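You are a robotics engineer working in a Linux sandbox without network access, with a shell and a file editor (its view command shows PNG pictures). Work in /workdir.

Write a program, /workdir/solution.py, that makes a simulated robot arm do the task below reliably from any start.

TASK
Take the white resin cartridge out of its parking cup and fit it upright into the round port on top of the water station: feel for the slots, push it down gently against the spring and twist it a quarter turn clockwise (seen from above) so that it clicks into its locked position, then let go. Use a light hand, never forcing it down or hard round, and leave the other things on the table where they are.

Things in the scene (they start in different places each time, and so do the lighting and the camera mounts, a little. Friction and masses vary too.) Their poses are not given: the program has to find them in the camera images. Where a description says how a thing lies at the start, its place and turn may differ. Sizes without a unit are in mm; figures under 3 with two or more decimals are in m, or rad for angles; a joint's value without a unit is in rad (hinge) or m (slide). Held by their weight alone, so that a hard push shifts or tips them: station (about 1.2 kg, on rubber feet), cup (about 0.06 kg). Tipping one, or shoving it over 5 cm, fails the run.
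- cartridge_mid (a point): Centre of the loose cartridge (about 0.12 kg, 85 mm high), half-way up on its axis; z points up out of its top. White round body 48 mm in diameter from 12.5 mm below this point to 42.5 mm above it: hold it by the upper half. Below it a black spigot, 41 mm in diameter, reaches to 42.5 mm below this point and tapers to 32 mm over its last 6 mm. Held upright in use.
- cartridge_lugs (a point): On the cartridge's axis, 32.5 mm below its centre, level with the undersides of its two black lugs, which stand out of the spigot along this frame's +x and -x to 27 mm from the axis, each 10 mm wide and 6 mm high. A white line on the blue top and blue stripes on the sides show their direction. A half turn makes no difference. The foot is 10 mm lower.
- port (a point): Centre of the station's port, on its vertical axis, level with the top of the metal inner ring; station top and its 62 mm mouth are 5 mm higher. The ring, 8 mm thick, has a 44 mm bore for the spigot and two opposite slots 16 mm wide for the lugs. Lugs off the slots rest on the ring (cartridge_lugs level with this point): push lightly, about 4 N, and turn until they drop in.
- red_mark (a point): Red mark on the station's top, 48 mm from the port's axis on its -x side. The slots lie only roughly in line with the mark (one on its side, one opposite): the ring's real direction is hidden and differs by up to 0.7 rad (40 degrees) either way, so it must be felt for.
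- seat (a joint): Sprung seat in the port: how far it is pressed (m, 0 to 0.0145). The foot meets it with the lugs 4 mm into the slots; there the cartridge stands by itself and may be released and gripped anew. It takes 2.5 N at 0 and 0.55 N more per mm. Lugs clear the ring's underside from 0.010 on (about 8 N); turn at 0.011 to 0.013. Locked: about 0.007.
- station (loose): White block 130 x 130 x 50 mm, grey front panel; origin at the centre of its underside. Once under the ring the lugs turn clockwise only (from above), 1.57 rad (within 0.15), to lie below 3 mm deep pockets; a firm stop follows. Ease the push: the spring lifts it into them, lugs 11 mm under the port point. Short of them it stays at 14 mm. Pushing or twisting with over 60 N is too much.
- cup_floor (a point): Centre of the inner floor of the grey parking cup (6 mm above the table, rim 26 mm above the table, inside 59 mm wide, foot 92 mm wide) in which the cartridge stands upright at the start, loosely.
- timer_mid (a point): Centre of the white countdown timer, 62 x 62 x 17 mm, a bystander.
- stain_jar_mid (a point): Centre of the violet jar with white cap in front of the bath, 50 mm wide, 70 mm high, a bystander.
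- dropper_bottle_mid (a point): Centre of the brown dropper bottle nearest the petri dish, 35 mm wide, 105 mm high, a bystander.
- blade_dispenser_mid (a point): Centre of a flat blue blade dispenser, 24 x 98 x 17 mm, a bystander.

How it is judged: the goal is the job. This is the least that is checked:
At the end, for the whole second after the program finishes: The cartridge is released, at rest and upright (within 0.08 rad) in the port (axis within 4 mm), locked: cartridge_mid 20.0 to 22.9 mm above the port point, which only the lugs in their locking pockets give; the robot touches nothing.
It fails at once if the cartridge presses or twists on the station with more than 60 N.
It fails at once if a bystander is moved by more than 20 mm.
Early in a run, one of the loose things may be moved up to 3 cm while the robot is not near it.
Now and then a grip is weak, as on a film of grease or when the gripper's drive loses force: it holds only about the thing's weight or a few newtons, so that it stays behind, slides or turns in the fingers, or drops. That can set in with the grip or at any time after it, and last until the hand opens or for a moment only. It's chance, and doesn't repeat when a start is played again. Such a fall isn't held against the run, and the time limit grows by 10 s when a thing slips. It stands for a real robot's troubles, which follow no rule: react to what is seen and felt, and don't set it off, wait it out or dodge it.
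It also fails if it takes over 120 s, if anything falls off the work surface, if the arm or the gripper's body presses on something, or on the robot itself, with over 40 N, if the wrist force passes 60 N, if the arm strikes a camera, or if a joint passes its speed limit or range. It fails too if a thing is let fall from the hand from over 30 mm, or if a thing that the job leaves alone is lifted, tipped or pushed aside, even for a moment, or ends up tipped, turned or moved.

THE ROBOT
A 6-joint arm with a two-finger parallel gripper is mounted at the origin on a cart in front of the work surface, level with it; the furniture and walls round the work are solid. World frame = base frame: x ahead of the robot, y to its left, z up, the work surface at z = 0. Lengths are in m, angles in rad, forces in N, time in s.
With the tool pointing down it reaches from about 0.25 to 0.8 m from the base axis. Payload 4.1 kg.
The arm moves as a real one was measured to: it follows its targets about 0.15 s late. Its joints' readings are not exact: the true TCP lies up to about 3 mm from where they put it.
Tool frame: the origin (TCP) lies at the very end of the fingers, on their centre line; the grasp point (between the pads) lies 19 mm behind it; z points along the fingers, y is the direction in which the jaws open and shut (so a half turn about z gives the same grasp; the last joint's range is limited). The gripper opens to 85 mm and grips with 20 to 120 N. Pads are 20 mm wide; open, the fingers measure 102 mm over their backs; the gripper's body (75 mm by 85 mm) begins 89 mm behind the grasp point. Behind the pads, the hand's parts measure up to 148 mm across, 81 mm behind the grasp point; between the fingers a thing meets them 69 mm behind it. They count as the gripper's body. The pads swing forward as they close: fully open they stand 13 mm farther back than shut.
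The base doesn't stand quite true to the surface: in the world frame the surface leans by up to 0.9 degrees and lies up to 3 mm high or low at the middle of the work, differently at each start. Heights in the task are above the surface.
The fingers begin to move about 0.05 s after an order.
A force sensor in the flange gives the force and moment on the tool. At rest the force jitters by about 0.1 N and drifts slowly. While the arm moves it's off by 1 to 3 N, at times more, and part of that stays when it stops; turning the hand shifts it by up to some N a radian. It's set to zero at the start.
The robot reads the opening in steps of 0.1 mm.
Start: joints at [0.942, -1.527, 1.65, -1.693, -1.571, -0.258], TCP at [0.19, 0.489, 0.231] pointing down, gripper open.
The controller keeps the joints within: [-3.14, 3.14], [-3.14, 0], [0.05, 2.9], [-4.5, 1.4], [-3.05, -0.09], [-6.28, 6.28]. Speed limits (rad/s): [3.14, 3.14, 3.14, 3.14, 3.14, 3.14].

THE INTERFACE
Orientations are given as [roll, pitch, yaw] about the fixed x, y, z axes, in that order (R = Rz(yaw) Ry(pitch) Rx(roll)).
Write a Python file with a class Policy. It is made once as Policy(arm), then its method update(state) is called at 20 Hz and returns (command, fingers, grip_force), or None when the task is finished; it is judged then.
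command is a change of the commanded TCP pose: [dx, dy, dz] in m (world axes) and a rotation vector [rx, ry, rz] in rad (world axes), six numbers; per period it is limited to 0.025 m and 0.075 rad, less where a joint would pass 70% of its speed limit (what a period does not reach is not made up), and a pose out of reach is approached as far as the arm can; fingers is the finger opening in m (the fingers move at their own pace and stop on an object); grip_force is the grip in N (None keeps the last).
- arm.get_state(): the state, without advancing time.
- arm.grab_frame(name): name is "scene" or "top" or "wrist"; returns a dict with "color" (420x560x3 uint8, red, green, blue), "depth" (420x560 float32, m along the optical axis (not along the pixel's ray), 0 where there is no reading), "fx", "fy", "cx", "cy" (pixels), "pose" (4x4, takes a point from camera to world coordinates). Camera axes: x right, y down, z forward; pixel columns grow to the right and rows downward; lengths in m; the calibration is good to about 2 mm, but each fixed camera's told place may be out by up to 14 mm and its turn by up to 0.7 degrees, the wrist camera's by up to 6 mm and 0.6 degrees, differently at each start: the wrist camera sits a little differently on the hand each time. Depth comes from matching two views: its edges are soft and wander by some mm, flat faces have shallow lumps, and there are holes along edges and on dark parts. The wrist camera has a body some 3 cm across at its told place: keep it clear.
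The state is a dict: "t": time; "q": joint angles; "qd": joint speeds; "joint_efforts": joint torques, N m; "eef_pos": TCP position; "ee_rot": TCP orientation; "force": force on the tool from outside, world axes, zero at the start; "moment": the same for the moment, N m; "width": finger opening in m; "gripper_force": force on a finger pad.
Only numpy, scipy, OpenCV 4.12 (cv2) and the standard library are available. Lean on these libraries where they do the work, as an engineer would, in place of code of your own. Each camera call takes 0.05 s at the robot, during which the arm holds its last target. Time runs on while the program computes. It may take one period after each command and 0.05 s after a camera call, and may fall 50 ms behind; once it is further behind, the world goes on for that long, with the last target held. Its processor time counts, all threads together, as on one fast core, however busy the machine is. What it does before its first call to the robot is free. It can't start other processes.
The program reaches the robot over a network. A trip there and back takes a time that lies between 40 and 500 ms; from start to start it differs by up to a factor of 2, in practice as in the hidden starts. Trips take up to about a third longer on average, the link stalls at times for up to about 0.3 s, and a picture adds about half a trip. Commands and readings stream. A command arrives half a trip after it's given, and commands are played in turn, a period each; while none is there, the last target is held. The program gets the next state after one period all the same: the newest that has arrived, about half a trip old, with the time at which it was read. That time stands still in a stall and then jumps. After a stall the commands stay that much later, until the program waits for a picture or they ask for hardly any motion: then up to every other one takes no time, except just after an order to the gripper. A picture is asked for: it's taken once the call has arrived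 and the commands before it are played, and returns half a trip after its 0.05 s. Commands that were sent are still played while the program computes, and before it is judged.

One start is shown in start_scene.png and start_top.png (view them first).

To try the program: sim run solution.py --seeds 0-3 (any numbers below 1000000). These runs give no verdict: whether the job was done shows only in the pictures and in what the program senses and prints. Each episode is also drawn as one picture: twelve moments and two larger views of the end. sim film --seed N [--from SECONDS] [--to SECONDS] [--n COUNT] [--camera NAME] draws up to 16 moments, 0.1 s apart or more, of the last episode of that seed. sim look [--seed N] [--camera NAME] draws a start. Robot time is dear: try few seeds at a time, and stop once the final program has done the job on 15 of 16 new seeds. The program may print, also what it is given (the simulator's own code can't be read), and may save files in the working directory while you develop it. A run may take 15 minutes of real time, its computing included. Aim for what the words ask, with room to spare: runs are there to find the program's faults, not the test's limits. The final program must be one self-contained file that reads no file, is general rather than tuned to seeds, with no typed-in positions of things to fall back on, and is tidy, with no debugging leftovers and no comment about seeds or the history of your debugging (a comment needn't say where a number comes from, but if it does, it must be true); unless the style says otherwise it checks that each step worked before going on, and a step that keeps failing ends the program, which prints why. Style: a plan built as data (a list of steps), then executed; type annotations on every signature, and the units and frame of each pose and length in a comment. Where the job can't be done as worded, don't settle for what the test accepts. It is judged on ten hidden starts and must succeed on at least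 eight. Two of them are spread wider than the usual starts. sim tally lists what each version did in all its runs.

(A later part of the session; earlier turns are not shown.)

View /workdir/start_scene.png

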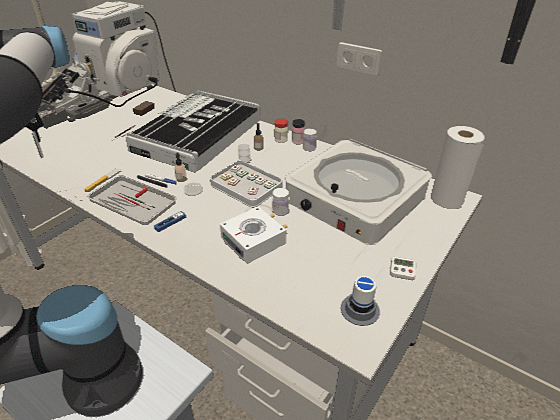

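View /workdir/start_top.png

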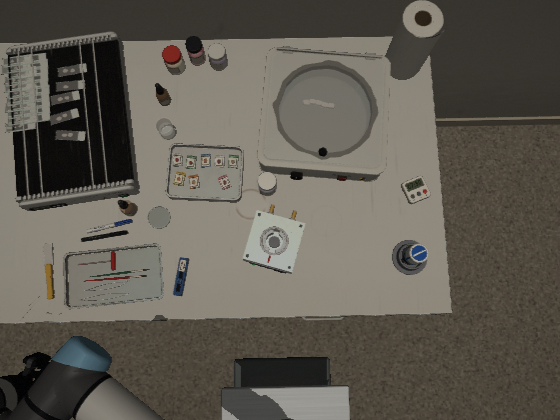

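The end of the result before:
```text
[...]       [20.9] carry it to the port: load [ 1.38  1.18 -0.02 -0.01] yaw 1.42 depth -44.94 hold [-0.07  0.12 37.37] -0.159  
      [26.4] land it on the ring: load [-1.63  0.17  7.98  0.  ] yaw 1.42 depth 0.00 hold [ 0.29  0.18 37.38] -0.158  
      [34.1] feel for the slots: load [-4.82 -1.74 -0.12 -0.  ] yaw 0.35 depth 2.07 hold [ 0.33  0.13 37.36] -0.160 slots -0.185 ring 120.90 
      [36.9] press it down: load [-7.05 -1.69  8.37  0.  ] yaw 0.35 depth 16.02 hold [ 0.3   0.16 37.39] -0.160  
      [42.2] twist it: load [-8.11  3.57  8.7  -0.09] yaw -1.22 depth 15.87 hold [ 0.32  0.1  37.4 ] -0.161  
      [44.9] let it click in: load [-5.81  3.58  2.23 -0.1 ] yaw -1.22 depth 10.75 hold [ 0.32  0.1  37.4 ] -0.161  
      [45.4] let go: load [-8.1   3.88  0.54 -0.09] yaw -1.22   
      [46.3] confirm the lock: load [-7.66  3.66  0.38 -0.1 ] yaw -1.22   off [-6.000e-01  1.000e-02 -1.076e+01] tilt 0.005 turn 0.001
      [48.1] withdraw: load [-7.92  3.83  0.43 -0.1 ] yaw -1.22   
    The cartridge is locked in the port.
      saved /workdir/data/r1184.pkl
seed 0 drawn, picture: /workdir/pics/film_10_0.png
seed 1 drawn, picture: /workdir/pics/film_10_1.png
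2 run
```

View /workdir/pics/film_10_0.png

```bash
cd /workdir; cat > dev/log.py <<'E'
import pickle,sys,numpy as np
np.set_printoptions(precision=2,suppress=True,linewidth=200)
L,F,b,m=pickle.load(open(sys.argv[1],'rb')); t0,t1,k=float(sys.argv[2]),float(sys.argv[3]),int(sys.argv[4])
for n,st,p,tg,y,ty,load in [l for l in L if t0<=l[1]['t']<=t1][::k]:
    print(f"{n[:6]} {st['t']:.2f} z {p[2]*1e3:.2f} err",(p-tg)*1e3,f"yaw {y:.3f} {ty:.3f}",load,f"Fz {st['force'][2]:.2f} w {st['width']*1e3:.1f} g {st['gripper_force']:.1f}")
E
python3 dev/log.py data/r1184.pkl 22 45.5 3
```

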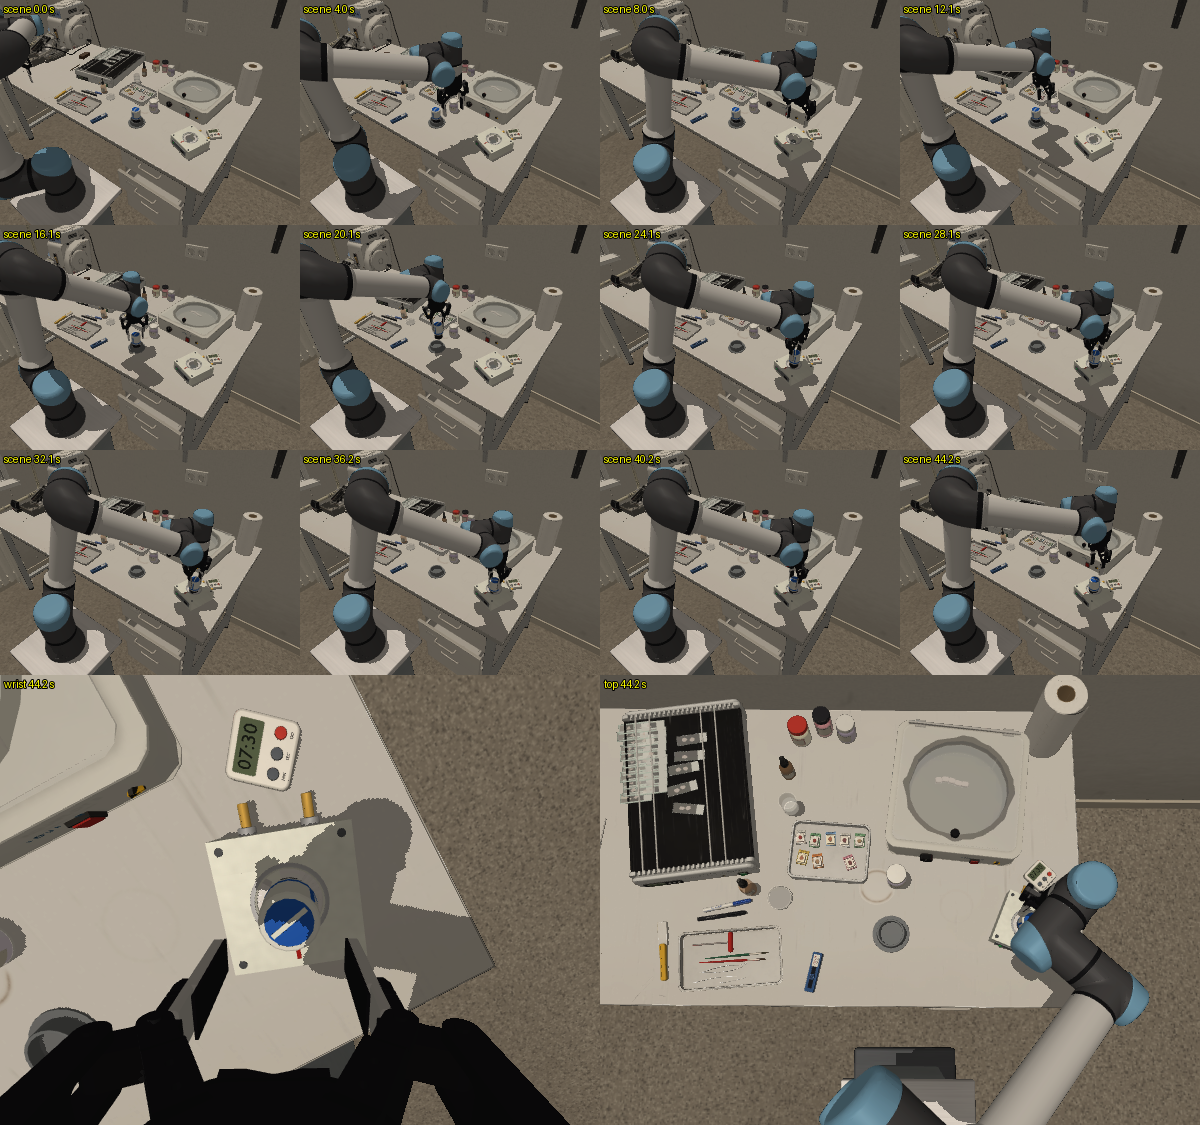

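```text
land i 22.02 z 98.46 err [-0.11 -0.01  8.25] yaw 1.422 1.422 [ 1.05  1.12 -0.42 -0.  ] Fz -1.17 w 45.6 g 41.0
land i 22.17 z 96.57 err [-0.07 -0.01  8.67] yaw 1.422 1.422 [ 1.74  1.56  0.19 -0.  ] Fz -0.66 w 45.6 g 41.0
land i 22.31 z 94.35 err [-0.07  0.    7.64] yaw 1.422 1.422 [ 1.73  1.38  0.15 -0.  ] Fz -0.86 w 45.6 g 41.0
land i 22.38 z 93.00 err [-0.06 -0.    6.37] yaw 1.422 1.422 [ 1.49  1.26  0.4  -0.  ] Fz -0.49 w 45.6 g 41.0
land i 22.62 z 88.87 err [-0.09 -0.01  2.24] yaw 1.422 1.422 [ 1.53  1.59  0.35 -0.  ] Fz -0.48 w 45.6 g 41.0
land i 22.77 z 87.18 err [-0.08 -0.02  0.55] yaw 1.422 1.422 [ 1.54  1.41  0.18 -0.  ] Fz -0.48 w 45.6 g 41.0
land i 22.92 z 86.64 err [-0.09 -0.    0.01] yaw 1.422 1.422 [ 1.74  1.47  0.31 -0.01] Fz -0.59 w 45.6 g 41.0
land i 23.02 z 86.55 err [-0.08 -0.01 -0.08] yaw 1.422 1.422 [ 1.59  1.51  0.36 -0.01] Fz -0.39 w 45.6 g 41.0
land i 23.22 z 86.52 err [-0.08 -0.    0.05] yaw 1.422 1.422 [0.08 0.   0.06 0.  ] Fz -0.61 w 45.6 g 41.0
land i 23.32 z 86.54 err [-0.07 -0.    0.51] yaw 1.422 1.422 [-0.11  0.08 -0.21  0.  ] Fz -0.61 w 45.6 g 41.0
land i 23.52 z 86.52 err [-0.09 -0.01  0.7 ] yaw 1.422 1.422 [-0.06  0.05  0.04 -0.  ] Fz -0.49 w 45.6 g 41.0
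land i 23.66 z 86.49 err [-0.07 -0.    0.7 ] yaw 1.422 1.422 [-0.03  0.04 -0.08  0.  ] Fz -0.48 w 45.6 g 41.0
land i 23.82 z 86.14 err [-0.07 -0.01  0.7 ] yaw 1.422 1.422 [ 0.01  0.04  0.05 -0.  ] Fz -0.28 w 45.6 g 41.0
land i 23.92 z 85.88 err [-0.08 -0.    0.7 ] yaw 1.422 1.422 [-0.09  0.08 -0.15 -0.  ] Fz -0.63 w 45.6 g 41.0
land i 24.12 z 85.71 err [-0.08 -0.01  0.7 ] yaw 1.422 1.422 [ 0.18  0.   -0.25 -0.  ] Fz -0.81 w 45.6 g 41.0
land i 24.27 z 85.50 err [-0.08  0.    0.7 ] yaw 1.422 1.422 [-0.12  0.22 -0.18  0.  ] Fz -0.55 w 45.6 g 41.0
land i 24.33 z 85.34 err [-0.08 -0.    0.7 ] yaw 1.422 1.422 [-0.16 -0.11 -0.2   0.  ] Fz -0.60 w 45.6 g 41.0
land i 24.56 z 85.00 err [-0.07 -0.01  0.68] yaw 1.422 1.422 [-0.18  0.09 -0.33  0.  ] Fz -0.72 w 45.6 g 41.0
land i 24.73 z 84.85 err [-0.08  0.    0.7 ] yaw 1.422 1.422 [-0.03 -0.02 -0.09  0.  ] Fz -0.48 w 45.6 g 41.0
land i 24.84 z 84.67 err [-0.08 -0.01  0.7 ] yaw 1.422 1.422 [-0.05  0.01 -0.18  0.01] Fz -0.39 w 45.6 g 41.0
land i 25.01 z 84.38 err [-0.08 -0.01  0.7 ] yaw 1.422 1.422 [-0.03 -0.   -0.27 -0.  ] Fz -0.67 w 45.6 g 41.0
land i 25.15 z 84.15 err [-0.09 -0.    0.7 ] yaw 1.422 1.422 [-0.04 -0.02 -0.23 -0.  ] Fz -0.56 w 45.6 g 41.0
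land i 25.28 z 83.99 err [-0.07 -0.    0.7 ] yaw 1.422 1.422 [ 0.06  0.06 -0.22  0.  ] Fz -0.57 w 45.6 g 41.0
land i 25.45 z 83.73 err [-0.07 -0.    0.7 ] yaw 1.422 1.422 [-0.02  0.05 -0.09  0.  ] Fz 0.33 w 45.6 g 41.0
land i 25.62 z 83.65 err [0.05 0.   0.68] yaw 1.422 1.422 [-0.63  0.07  2.7  -0.  ] Fz 3.02 w 45.6 g 41.3
land i 25.76 z 83.61 err [0.14 0.02 0.63] yaw 1.422 1.422 [-0.83  0.06  4.96  0.  ] Fz 5.30 w 45.6 g 41.5
feel f 25.92 z 83.52 err [0.26 0.4  0.13] yaw 1.422 1.410 [-1.63  0.17  7.98  0.  ] Fz 7.57 w 45.6 g 41.8
feel f 26.54 z 83.51 err [0.27 0.4  0.08] yaw 1.422 1.372 [-2.   -0.04  9.07 -0.  ] Fz 8.61 w 45.6 g 41.9
feel f 26.64 z 83.53 err [0.3  0.39 0.04] yaw 1.422 1.335 [-2.04  0.01  9.24 -0.  ] Fz 8.76 w 45.6 g 41.9
feel f 26.80 z 83.59 err [0.32 0.32 0.05] yaw 1.419 1.309 [-1.86  0.08  8.55  0.02] Fz 5.74 w 45.6 g 41.6
feel f 26.99 z 83.65 err [0.23 0.05 0.09] yaw 1.384 1.284 [-0.38  0.16  3.38  0.02] Fz 2.89 w 45.6 g 41.4
feel f 27.16 z 83.65 err [0.19 0.02 0.1 ] yaw 1.353 1.246 [-0.23 -0.43  3.06  0.02] Fz 2.33 w 45.6 g 41.3
feel f 27.29 z 83.66 err [0.17 0.02 0.13] yaw 1.329 1.219 [-0.34 -0.35  2.51  0.02] Fz 1.81 w 45.6 g 41.3
feel f 27.46 z 83.67 err [0.15 0.   0.15] yaw 1.298 1.188 [-0.57 -0.28  2.25  0.02] Fz 1.36 w 45.6 g 41.3
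feel f 27.61 z 83.68 err [0.14 0.01 0.18] yaw 1.263 1.153 [-0.6  -0.54  2.41  0.03] Fz 2.10 w 45.6 g 41.3
feel f 27.73 z 83.67 err [0.14 0.   0.18] yaw 1.238 1.128 [-0.61 -0.64  2.22  0.02] Fz 1.82 w 45.6 g 41.3
feel f 27.89 z 83.66 err [0.14 0.   0.19] yaw 1.206 1.096 [-0.78 -0.51  2.48  0.02] Fz 1.80 w 45.6 g 41.3
feel f 28.02 z 83.67 err [0.16 0.01 0.21] yaw 1.176 1.066 [-0.98 -0.71  2.57  0.03] Fz 2.12 w 45.6 g 41.3
feel f 28.22 z 83.66 err [0.17 0.01 0.22] yaw 1.138 1.030 [-0.56 -0.73  2.73  0.02] Fz 2.21 w 45.6 g 41.3
feel f 28.35 z 83.67 err [0.19 0.01 0.24] yaw 1.112 1.002 [-0.8  -1.11  2.85  0.02] Fz 2.50 w 45.6 g 41.3
feel f 28.51 z 83.65 err [0.19 0.   0.23] yaw 1.081 0.971 [-0.97 -1.31  3.    0.03] Fz 3.08 w 45.6 g 41.3
feel f 28.63 z 83.66 err [ 0.21 -0.    0.25] yaw 1.053 0.943 [-1.31 -1.29  2.98  0.03] Fz 2.56 w 45.6 g 41.3
feel f 28.80 z 83.64 err [ 0.2  -0.01  0.24] yaw 1.023 0.913 [-1.46 -1.11  3.29  0.03] Fz 3.00 w 45.6 g 41.3
feel f 28.93 z 83.64 err [ 0.21 -0.    0.25] yaw 0.997 0.887 [-1.46 -1.14  3.27  0.04] Fz 2.87 w 45.6 g 41.4
feel f 29.10 z 83.65 err [ 0.23 -0.01  0.26] yaw 0.963 0.854 [-1.48 -1.17  3.37  0.03] Fz 2.62 w 45.6 g 41.4
feel f 29.27 z 83.64 err [ 0.23 -0.02  0.26] yaw 0.931 0.821 [-2.05 -1.18  3.36  0.03] Fz 3.00 w 45.6 g 41.4
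feel f 29.38 z 83.64 err [ 0.24 -0.    0.26] yaw 0.912 0.802 [-2.2  -1.59  3.82  0.03] Fz 3.48 w 45.6 g 41.4
feel f 29.53 z 83.64 err [ 0.24 -0.01  0.27] yaw 0.882 0.777 [-1.95 -1.35  3.67  0.03] Fz 3.26 w 45.6 g 41.4
feel f 29.71 z 83.64 err [ 0.24 -0.    0.27] yaw 0.844 0.740 [-1.81 -1.59  3.61  0.03] Fz 3.50 w 45.6 g 41.4
feel f 29.77 z 83.64 err [ 0.24 -0.01  0.27] yaw 0.830 0.720 [-2.3  -1.49  3.73  0.03] Fz 3.30 w 45.6 g 41.4
feel f 29.99 z 83.63 err [ 0.24 -0.02  0.27] yaw 0.799 0.689 [-2.34 -1.44  3.81  0.03] Fz 3.26 w 45.6 g 41.4
feel f 30.16 z 83.62 err [ 0.25 -0.02  0.26] yaw 0.764 0.655 [-2.93 -1.65  3.95  0.03] Fz 3.28 w 45.6 g 41.4
feel f 30.30 z 83.63 err [ 0.25 -0.02  0.27] yaw 0.738 0.628 [-2.75 -1.34  3.84  0.03] Fz 3.44 w 45.6 g 41.4
feel f 30.43 z 83.62 err [ 0.25 -0.02  0.26] yaw 0.712 0.602 [-2.41 -1.62  3.85  0.03] Fz 3.34 w 45.6 g 41.4
feel f 30.60 z 83.61 err [ 0.24 -0.02  0.26] yaw 0.680 0.570 [-2.56 -1.42  3.73  0.03] Fz 3.32 w 45.6 g 41.4
feel f 30.73 z 83.61 err [ 0.24 -0.02  0.26] yaw 0.653 0.543 [-3.05 -1.55  3.69  0.03] Fz 3.29 w 45.6 g 41.4
feel f 30.87 z 83.62 err [ 0.25 -0.02  0.27] yaw 0.627 0.517 [-3.28 -1.92  3.81  0.03] Fz 3.41 w 45.6 g 41.4
feel f 31.06 z 83.62 err [ 0.23 -0.03  0.27] yaw 0.592 0.484 [-3.36 -2.04  3.47  0.02] Fz 3.07 w 45.6 g 41.4
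feel f 31.20 z 83.60 err [ 0.23 -0.03  0.26] yaw 0.562 0.452 [-3.44 -1.56  3.56  0.03] Fz 3.39 w 45.6 g 41.4
feel f 31.34 z 83.59 err [ 0.23 -0.04  0.25] yaw 0.540 0.430 [-3.56 -1.96  3.66  0.02] Fz 3.20 w 45.6 g 41.4
feel f 31.50 z 83.58 err [ 0.21 -0.03  0.25] yaw 0.511 0.401 [-4.08 -1.99  3.71  0.02] Fz 3.30 w 45.6 g 41.4
feel f 31.62 z 83.56 err [ 0.19 -0.03  0.23] yaw 0.486 0.376 [-4.   -1.79  3.26  0.02] Fz 2.57 w 45.6 g 41.4
feel f 31.82 z 83.49 err [ 0.15 -0.04  0.17] yaw 0.446 0.345 [-4.38 -1.73  2.93  0.03] Fz 2.29 w 45.6 g 41.3
feel f 31.92 z 83.45 err [ 0.12 -0.04  0.14] yaw 0.430 0.320 [-4.11 -1.71  2.49  0.02] Fz 1.14 w 45.6 g 41.2
feel f 32.08 z 83.34 err [ 0.02 -0.04  0.04] yaw 0.396 0.327 [-4.13 -1.84  0.32  0.01] Fz -0.59 w 45.6 g 41.1
feel f 32.25 z 83.24 err [-0.06 -0.01  0.1 ] yaw 0.360 0.347 [-4.68 -1.89 -0.24  0.  ] Fz -0.64 w 45.6 g 41.0
feel f 32.41 z 83.22 err [-0.09 -0.    0.52] yaw 0.330 0.347 [-4.69 -1.29 -0.27  0.01] Fz -0.67 w 45.6 g 41.0
feel f 32.52 z 83.22 err [-0.08  0.    0.7 ] yaw 0.319 0.347 [-4.92 -1.4  -0.21  0.  ] Fz -0.55 w 45.6 g 41.0
feel f 32.69 z 83.16 err [-0.08 -0.    0.7 ] yaw 0.340 0.347 [-4.84 -1.83 -0.18  0.  ] Fz -0.59 w 45.6 g 41.0
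feel f 32.83 z 82.87 err [-0.07  0.01  0.7 ] yaw 0.346 0.347 [-4.74 -1.54 -0.07  0.01] Fz -0.70 w 45.6 g 41.0
feel f 32.98 z 82.53 err [-0.08  0.    0.7 ] yaw 0.347 0.347 [-4.55 -1.55 -0.1   0.  ] Fz -0.31 w 45.6 g 41.0
feel f 33.14 z 82.41 err [-0.08 -0.01  0.7 ] yaw 0.347 0.347 [-4.74 -1.82 -0.21  0.  ] Fz -0.54 w 45.6 g 41.0
feel f 33.32 z 82.14 err [-0.08 -0.    0.57] yaw 0.347 0.347 [-4.63 -1.67 -0.03  0.  ] Fz -0.67 w 45.6 g 41.0
feel f 33.42 z 81.90 err [-0.08 -0.01  0.34] yaw 0.347 0.347 [-4.76 -1.74 -0.27 -0.  ] Fz -0.68 w 45.6 g 41.0
press  33.61 z 81.47 err [-0.08 -0.   -0.07] yaw 0.347 0.347 [-4.82 -1.74 -0.12 -0.  ] Fz -0.38 w 45.6 g 41.0
press  34.24 z 81.47 err [-0.08  0.    0.28] yaw 0.347 0.347 [-4.91 -1.74 -0.11  0.01] Fz -0.46 w 45.6 g 41.0
press  34.42 z 81.47 err [-0.07 -0.02  1.03] yaw 0.347 0.347 [-4.73 -1.75 -0.24  0.  ] Fz -0.75 w 45.6 g 41.0
press  34.58 z 81.45 err [-0.07 -0.01  2.12] yaw 0.347 0.347 [-4.76 -1.75 -0.28  0.  ] Fz -0.37 w 45.6 g 41.0
press  34.73 z 81.24 err [-0.06 -0.02  3.32] yaw 0.347 0.347 [-4.98 -1.86 -0.01  0.  ] Fz -0.65 w 45.6 g 41.0
press  34.83 z 80.88 err [-0.06 -0.01  4.57] yaw 0.347 0.347 [-4.78 -1.95 -0.29  0.  ] Fz -0.69 w 45.6 g 41.0
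press  34.96 z 80.20 err [-0.05 -0.03  5.63] yaw 0.347 0.347 [-4.58 -1.92 -0.06  0.  ] Fz -0.41 w 45.6 g 41.0
press  35.18 z 78.57 err [ 0.05 -0.01  5.74] yaw 0.347 0.347 [-5.31 -1.82  2.13  0.  ] Fz 2.46 w 45.6 g 41.2
press  35.32 z 77.25 err [ 0.07 -0.    6.1 ] yaw 0.347 0.347 [-5.52 -1.68  3.27  0.01] Fz 2.86 w 45.6 g 41.3
press  35.47 z 75.63 err [ 0.09 -0.01  5.96] yaw 0.347 0.347 [-5.83 -1.54  4.09  0.  ] Fz 4.24 w 45.6 g 41.4
press  35.63 z 73.76 err [0.11 0.01 5.31] yaw 0.347 0.347 [-5.84 -1.95  5.01 -0.  ] Fz 4.71 w 45.6 g 41.5
press  35.77 z 72.35 err [0.15 0.   4.77] yaw 0.347 0.347 [-6.26 -1.59  5.93  0.01] Fz 6.03 w 45.6 g 41.5
press  35.93 z 70.70 err [0.16 0.01 3.61] yaw 0.347 0.347 [-6.44 -1.65  6.85  0.01] Fz 6.91 w 45.6 g 41.6
press  36.05 z 69.67 err [0.18 0.01 2.68] yaw 0.347 0.347 [-6.74 -1.66  7.73  0.  ] Fz 7.36 w 45.6 g 41.7
press  36.22 z 68.52 err [0.2  0.02 1.53] yaw 0.347 0.347 [-7.05 -1.48  8.09  0.  ] Fz 7.68 w 45.6 g 41.7
twist  36.32 z 67.48 err [0.22 0.04 0.49] yaw 0.347 0.322 [-7.05 -1.69  8.37  0.  ] Fz 7.88 w 45.6 g 41.8
twist  37.08 z 67.48 err [0.24 0.02 0.49] yaw 0.347 0.247 [-6.54 -1.67  8.92 -0.  ] Fz 8.52 w 45.6 g 41.8
twist  37.23 z 67.47 err [0.24 0.01 0.48] yaw 0.347 0.172 [-6.76 -1.72  8.88 -0.  ] Fz 8.48 w 45.6 g 41.8
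twist  37.36 z 67.52 err [ 0.36 -0.03  0.53] yaw 0.335 0.097 [-6.46 -1.43  8.76  0.02] Fz 8.50 w 45.6 g 41.8
twist  37.49 z 67.61 err [ 0.51 -0.05  0.62] yaw 0.288 0.038 [-4.91 -1.4   8.93  0.02] Fz 8.11 w 45.6 g 41.9
twist  37.69 z 67.62 err [ 0.56 -0.07  0.63] yaw 0.194 -0.034 [-4.88 -1.43  8.44  0.02] Fz 8.04 w 45.6 g 41.9
twist  37.84 z 67.63 err [ 0.56 -0.07  0.64] yaw 0.124 -0.109 [-5.27 -1.44  8.25  0.01] Fz 8.46 w 45.6 g 41.9
twist  37.99 z 67.63 err [ 0.57 -0.09  0.64] yaw 0.068 -0.182 [-5.63 -1.15  8.93  0.02] Fz 7.77 w 45.6 g 41.8
twist  38.09 z 67.63 err [ 0.56 -0.09  0.64] yaw 0.028 -0.222 [-6.18 -1.28  8.37  0.01] Fz 8.00 w 45.6 g 41.8
twist  38.30 z 67.63 err [ 0.55 -0.09  0.64] yaw -0.071 -0.297 [-6.25 -1.08  8.59  0.  ] Fz 8.19 w 45.6 g 41.8
twist  38.41 z 67.61 err [ 0.54 -0.1   0.62] yaw -0.125 -0.372 [-5.84 -1.25  9.    0.  ] Fz 8.25 w 45.6 g 41.8
twist  38.59 z 67.63 err [ 0.55 -0.09  0.64] yaw -0.192 -0.442 [-6.38 -0.42  8.67 -0.01] Fz 7.98 w 45.6 g 41.8
twist  38.71 z 67.63 err [ 0.53 -0.1   0.64] yaw -0.241 -0.491 [-6.81 -0.28  8.54 -0.01] Fz 8.30 w 45.6 g 41.8
twist  38.89 z 67.63 err [ 0.54 -0.11  0.64] yaw -0.329 -0.564 [-7.19 -0.55  8.39 -0.02] Fz 7.54 w 45.6 g 41.8
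twist  38.92 z 67.63 err [ 0.53 -0.1   0.64] yaw -0.341 -0.591 [-7.32 -0.35  8.35 -0.02] Fz 7.94 w 45.6 g 41.8
twist  39.18 z 67.64 err [ 0.54 -0.08  0.65] yaw -0.460 -0.616 [-7.37 -0.15  8.35 -0.02] Fz 8.62 w 45.6 g 41.8
twist  39.32 z 67.63 err [ 0.52 -0.09  0.64] yaw -0.484 -0.691 [-7.64  0.47  8.41 -0.03] Fz 7.95 w 45.6 g 41.8
twist  39.49 z 67.62 err [ 0.51 -0.1   0.62] yaw -0.516 -0.766 [-7.5   0.7   8.44 -0.03] Fz 8.04 w 45.6 g 41.8
twist  39.63 z 67.64 err [ 0.52 -0.11  0.65] yaw -0.569 -0.819 [-7.44  0.58  8.59 -0.03] Fz 8.19 w 45.6 g 41.8
twist  39.74 z 67.64 err [ 0.52 -0.11  0.65] yaw -0.596 -0.846 [-7.7   0.88  8.62 -0.04] Fz 8.22 w 45.6 g 41.8
twist  39.85 z 67.63 err [ 0.51 -0.11  0.64] yaw -0.640 -0.890 [-7.92  1.08  8.47 -0.05] Fz 8.07 w 45.6 g 41.8
twist  40.07 z 67.63 err [ 0.5  -0.1   0.64] yaw -0.743 -0.965 [-7.86  1.14  8.35 -0.05] Fz 7.97 w 45.6 g 41.8
twist  40.22 z 67.62 err [ 0.49 -0.1   0.62] yaw -0.801 -1.040 [-8.3   2.    8.68 -0.06] Fz 8.14 w 45.6 g 41.8
twist  40.38 z 67.63 err [ 0.49 -0.1   0.64] yaw -0.840 -1.090 [-8.08  1.94  8.47 -0.05] Fz 8.62 w 45.6 g 41.8
twist  40.52 z 67.63 err [ 0.48 -0.1   0.64] yaw -0.896 -1.146 [-7.96  2.06  8.51 -0.05] Fz 7.66 w 45.6 g 41.8
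twist  40.67 z 67.62 err [ 0.47 -0.1   0.63] yaw -0.973 -1.220 [-8.12  2.05  8.33 -0.06] Fz 7.93 w 45.6 g 41.8
twist  40.83 z 67.64 err [ 0.5  -0.08  0.65] yaw -1.047 -1.223 [-7.87  3.19  8.42 -0.07] Fz 8.15 w 45.6 g 41.8
twist  40.94 z 67.64 err [ 0.51 -0.07  0.65] yaw -1.085 -1.223 [-8.16  3.08  9.1  -0.07] Fz 8.75 w 45.6 g 41.8
twist  41.12 z 67.62 err [ 0.51 -0.05  0.63] yaw -1.156 -1.223 [-7.85  3.27  8.87 -0.07] Fz 8.45 w 45.6 g 41.8
twist  41.27 z 67.63 err [ 0.53 -0.04  0.64] yaw -1.207 -1.223 [-7.99  3.4   8.45 -0.08] Fz 8.49 w 45.6 g 41.8
twist  41.42 z 67.61 err [ 0.52 -0.03  0.62] yaw -1.220 -1.223 [-8.03  3.5   8.83 -0.09] Fz 8.43 w 45.6 g 41.8
twist  41.60 z 67.63 err [ 0.52 -0.04  0.63] yaw -1.223 -1.223 [-8.22  3.5   8.83 -0.09] Fz 8.36 w 45.6 g 41.8
let it 42.26 z 67.63 err [ 0.53 -0.04  0.19] yaw -1.223 -1.223 [-8.22  3.67  8.88 -0.09] Fz 8.56 w 45.6 g 41.8
let it 42.38 z 67.63 err [ 0.53 -0.03 -0.27] yaw -1.223 -1.223 [-8.18  3.7   8.91 -0.08] Fz 8.60 w 45.6 g 41.8
let it 42.57 z 67.68 err [ 0.53 -0.03 -0.66] yaw -1.223 -1.223 [-8.27  3.68  8.75 -0.08] Fz 8.53 w 45.6 g 41.8
let it 42.68 z 67.92 err [ 0.52 -0.03 -0.7 ] yaw -1.223 -1.223 [-8.26  3.62  8.69 -0.09] Fz 8.01 w 45.6 g 41.8
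let it 42.85 z 68.39 err [ 0.53 -0.03 -0.68] yaw -1.223 -1.223 [-8.2   3.36  8.08 -0.09] Fz 7.63 w 45.6 g 41.8
let it 43.02 z 68.87 err [ 0.52 -0.02 -0.64] yaw -1.223 -1.223 [-8.2   3.51  7.8  -0.1 ] Fz 7.40 w 45.6 g 41.8
let it 43.16 z 69.12 err [ 0.52 -0.03 -0.7 ] yaw -1.223 -1.223 [-8.22  3.43  7.48 -0.09] Fz 7.08 w 45.6 g 41.8
let it 43.31 z 69.38 err [ 0.52 -0.02 -0.7 ] yaw -1.223 -1.223 [-7.98  3.71  7.27 -0.09] Fz 6.74 w 45.6 g 41.8
let it 43.44 z 69.71 err [ 0.52 -0.03 -0.7 ] yaw -1.223 -1.223 [-7.88  3.83  7.02 -0.09] Fz 6.54 w 45.6 g 41.8
let it 43.61 z 70.19 err [ 0.5  -0.03 -0.66] yaw -1.223 -1.223 [-7.58  3.67  6.74 -0.08] Fz 6.27 w 45.6 g 41.8
let it 43.73 z 70.47 err [ 0.52 -0.03 -0.7 ] yaw -1.223 -1.223 [-7.28  3.61  6.44 -0.09] Fz 5.85 w 45.6 g 41.7
let it 43.92 z 70.85 err [ 0.51 -0.02 -0.67] yaw -1.223 -1.223 [-7.09  3.65  6.26 -0.09] Fz 6.18 w 45.6 g 41.7
let it 44.02 z 71.07 err [ 0.5  -0.02 -0.7 ] yaw -1.223 -1.223 [-7.26  3.58  6.38 -0.08] Fz 5.91 w 45.6 g 41.7
let it 44.22 z 71.58 err [ 0.5  -0.02 -0.64] yaw -1.223 -1.223 [-7.04  3.43  6.08 -0.08] Fz 5.62 w 45.6 g 41.7
let it 44.37 z 71.89 err [ 0.49 -0.03 -0.7 ] yaw -1.223 -1.223 [-7.05  3.51  5.56 -0.08] Fz 5.08 w 45.6 g 41.6
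let it 44.50 z 72.15 err [ 0.5  -0.04 -0.7 ] yaw -1.223 -1.223 [-7.08  3.68  5.56 -0.09] Fz 4.93 w 45.6 g 41.6
let it 44.62 z 72.44 err [ 0.49 -0.03 -0.7 ] yaw -1.223 -1.223 [-6.86  3.28  5.19 -0.09] Fz 4.78 w 45.6 g 41.6
let it 44.73 z 72.68 err [ 0.45 -0.   -0.7 ] yaw -1.223 -1.223 [-6.79  3.49  4.65 -0.09] Fz 1.83 w 45.6 g 41.3
let go 44.97 z 72.82 err [ 0.25 -0.01 -0.57] yaw -1.223 -1.223 [-5.24  3.65 -1.95 -0.1 ] Fz -3.56 w 45.6 g 41.3
let go 45.06 z 72.86 err [ 0.12 -0.02 -0.52] yaw -1.223 -1.223 [-4.91  3.65 -4.07 -0.1 ] Fz -5.22 w 45.6 g 41.5
let go 45.23 z 72.91 err [-0.08 -0.01 -0.47] yaw -1.223 -1.223 [-5.68  3.64 -5.99 -0.1 ] Fz -6.58 w 45.6 g 41.8
confir 45.38 z 73.34 err [ 0.01 -0.01 -0.04] yaw -1.223 -1.223 [-8.1   3.88  0.54 -0.09] Fz 0.13 w 66.4 g 0.0
```

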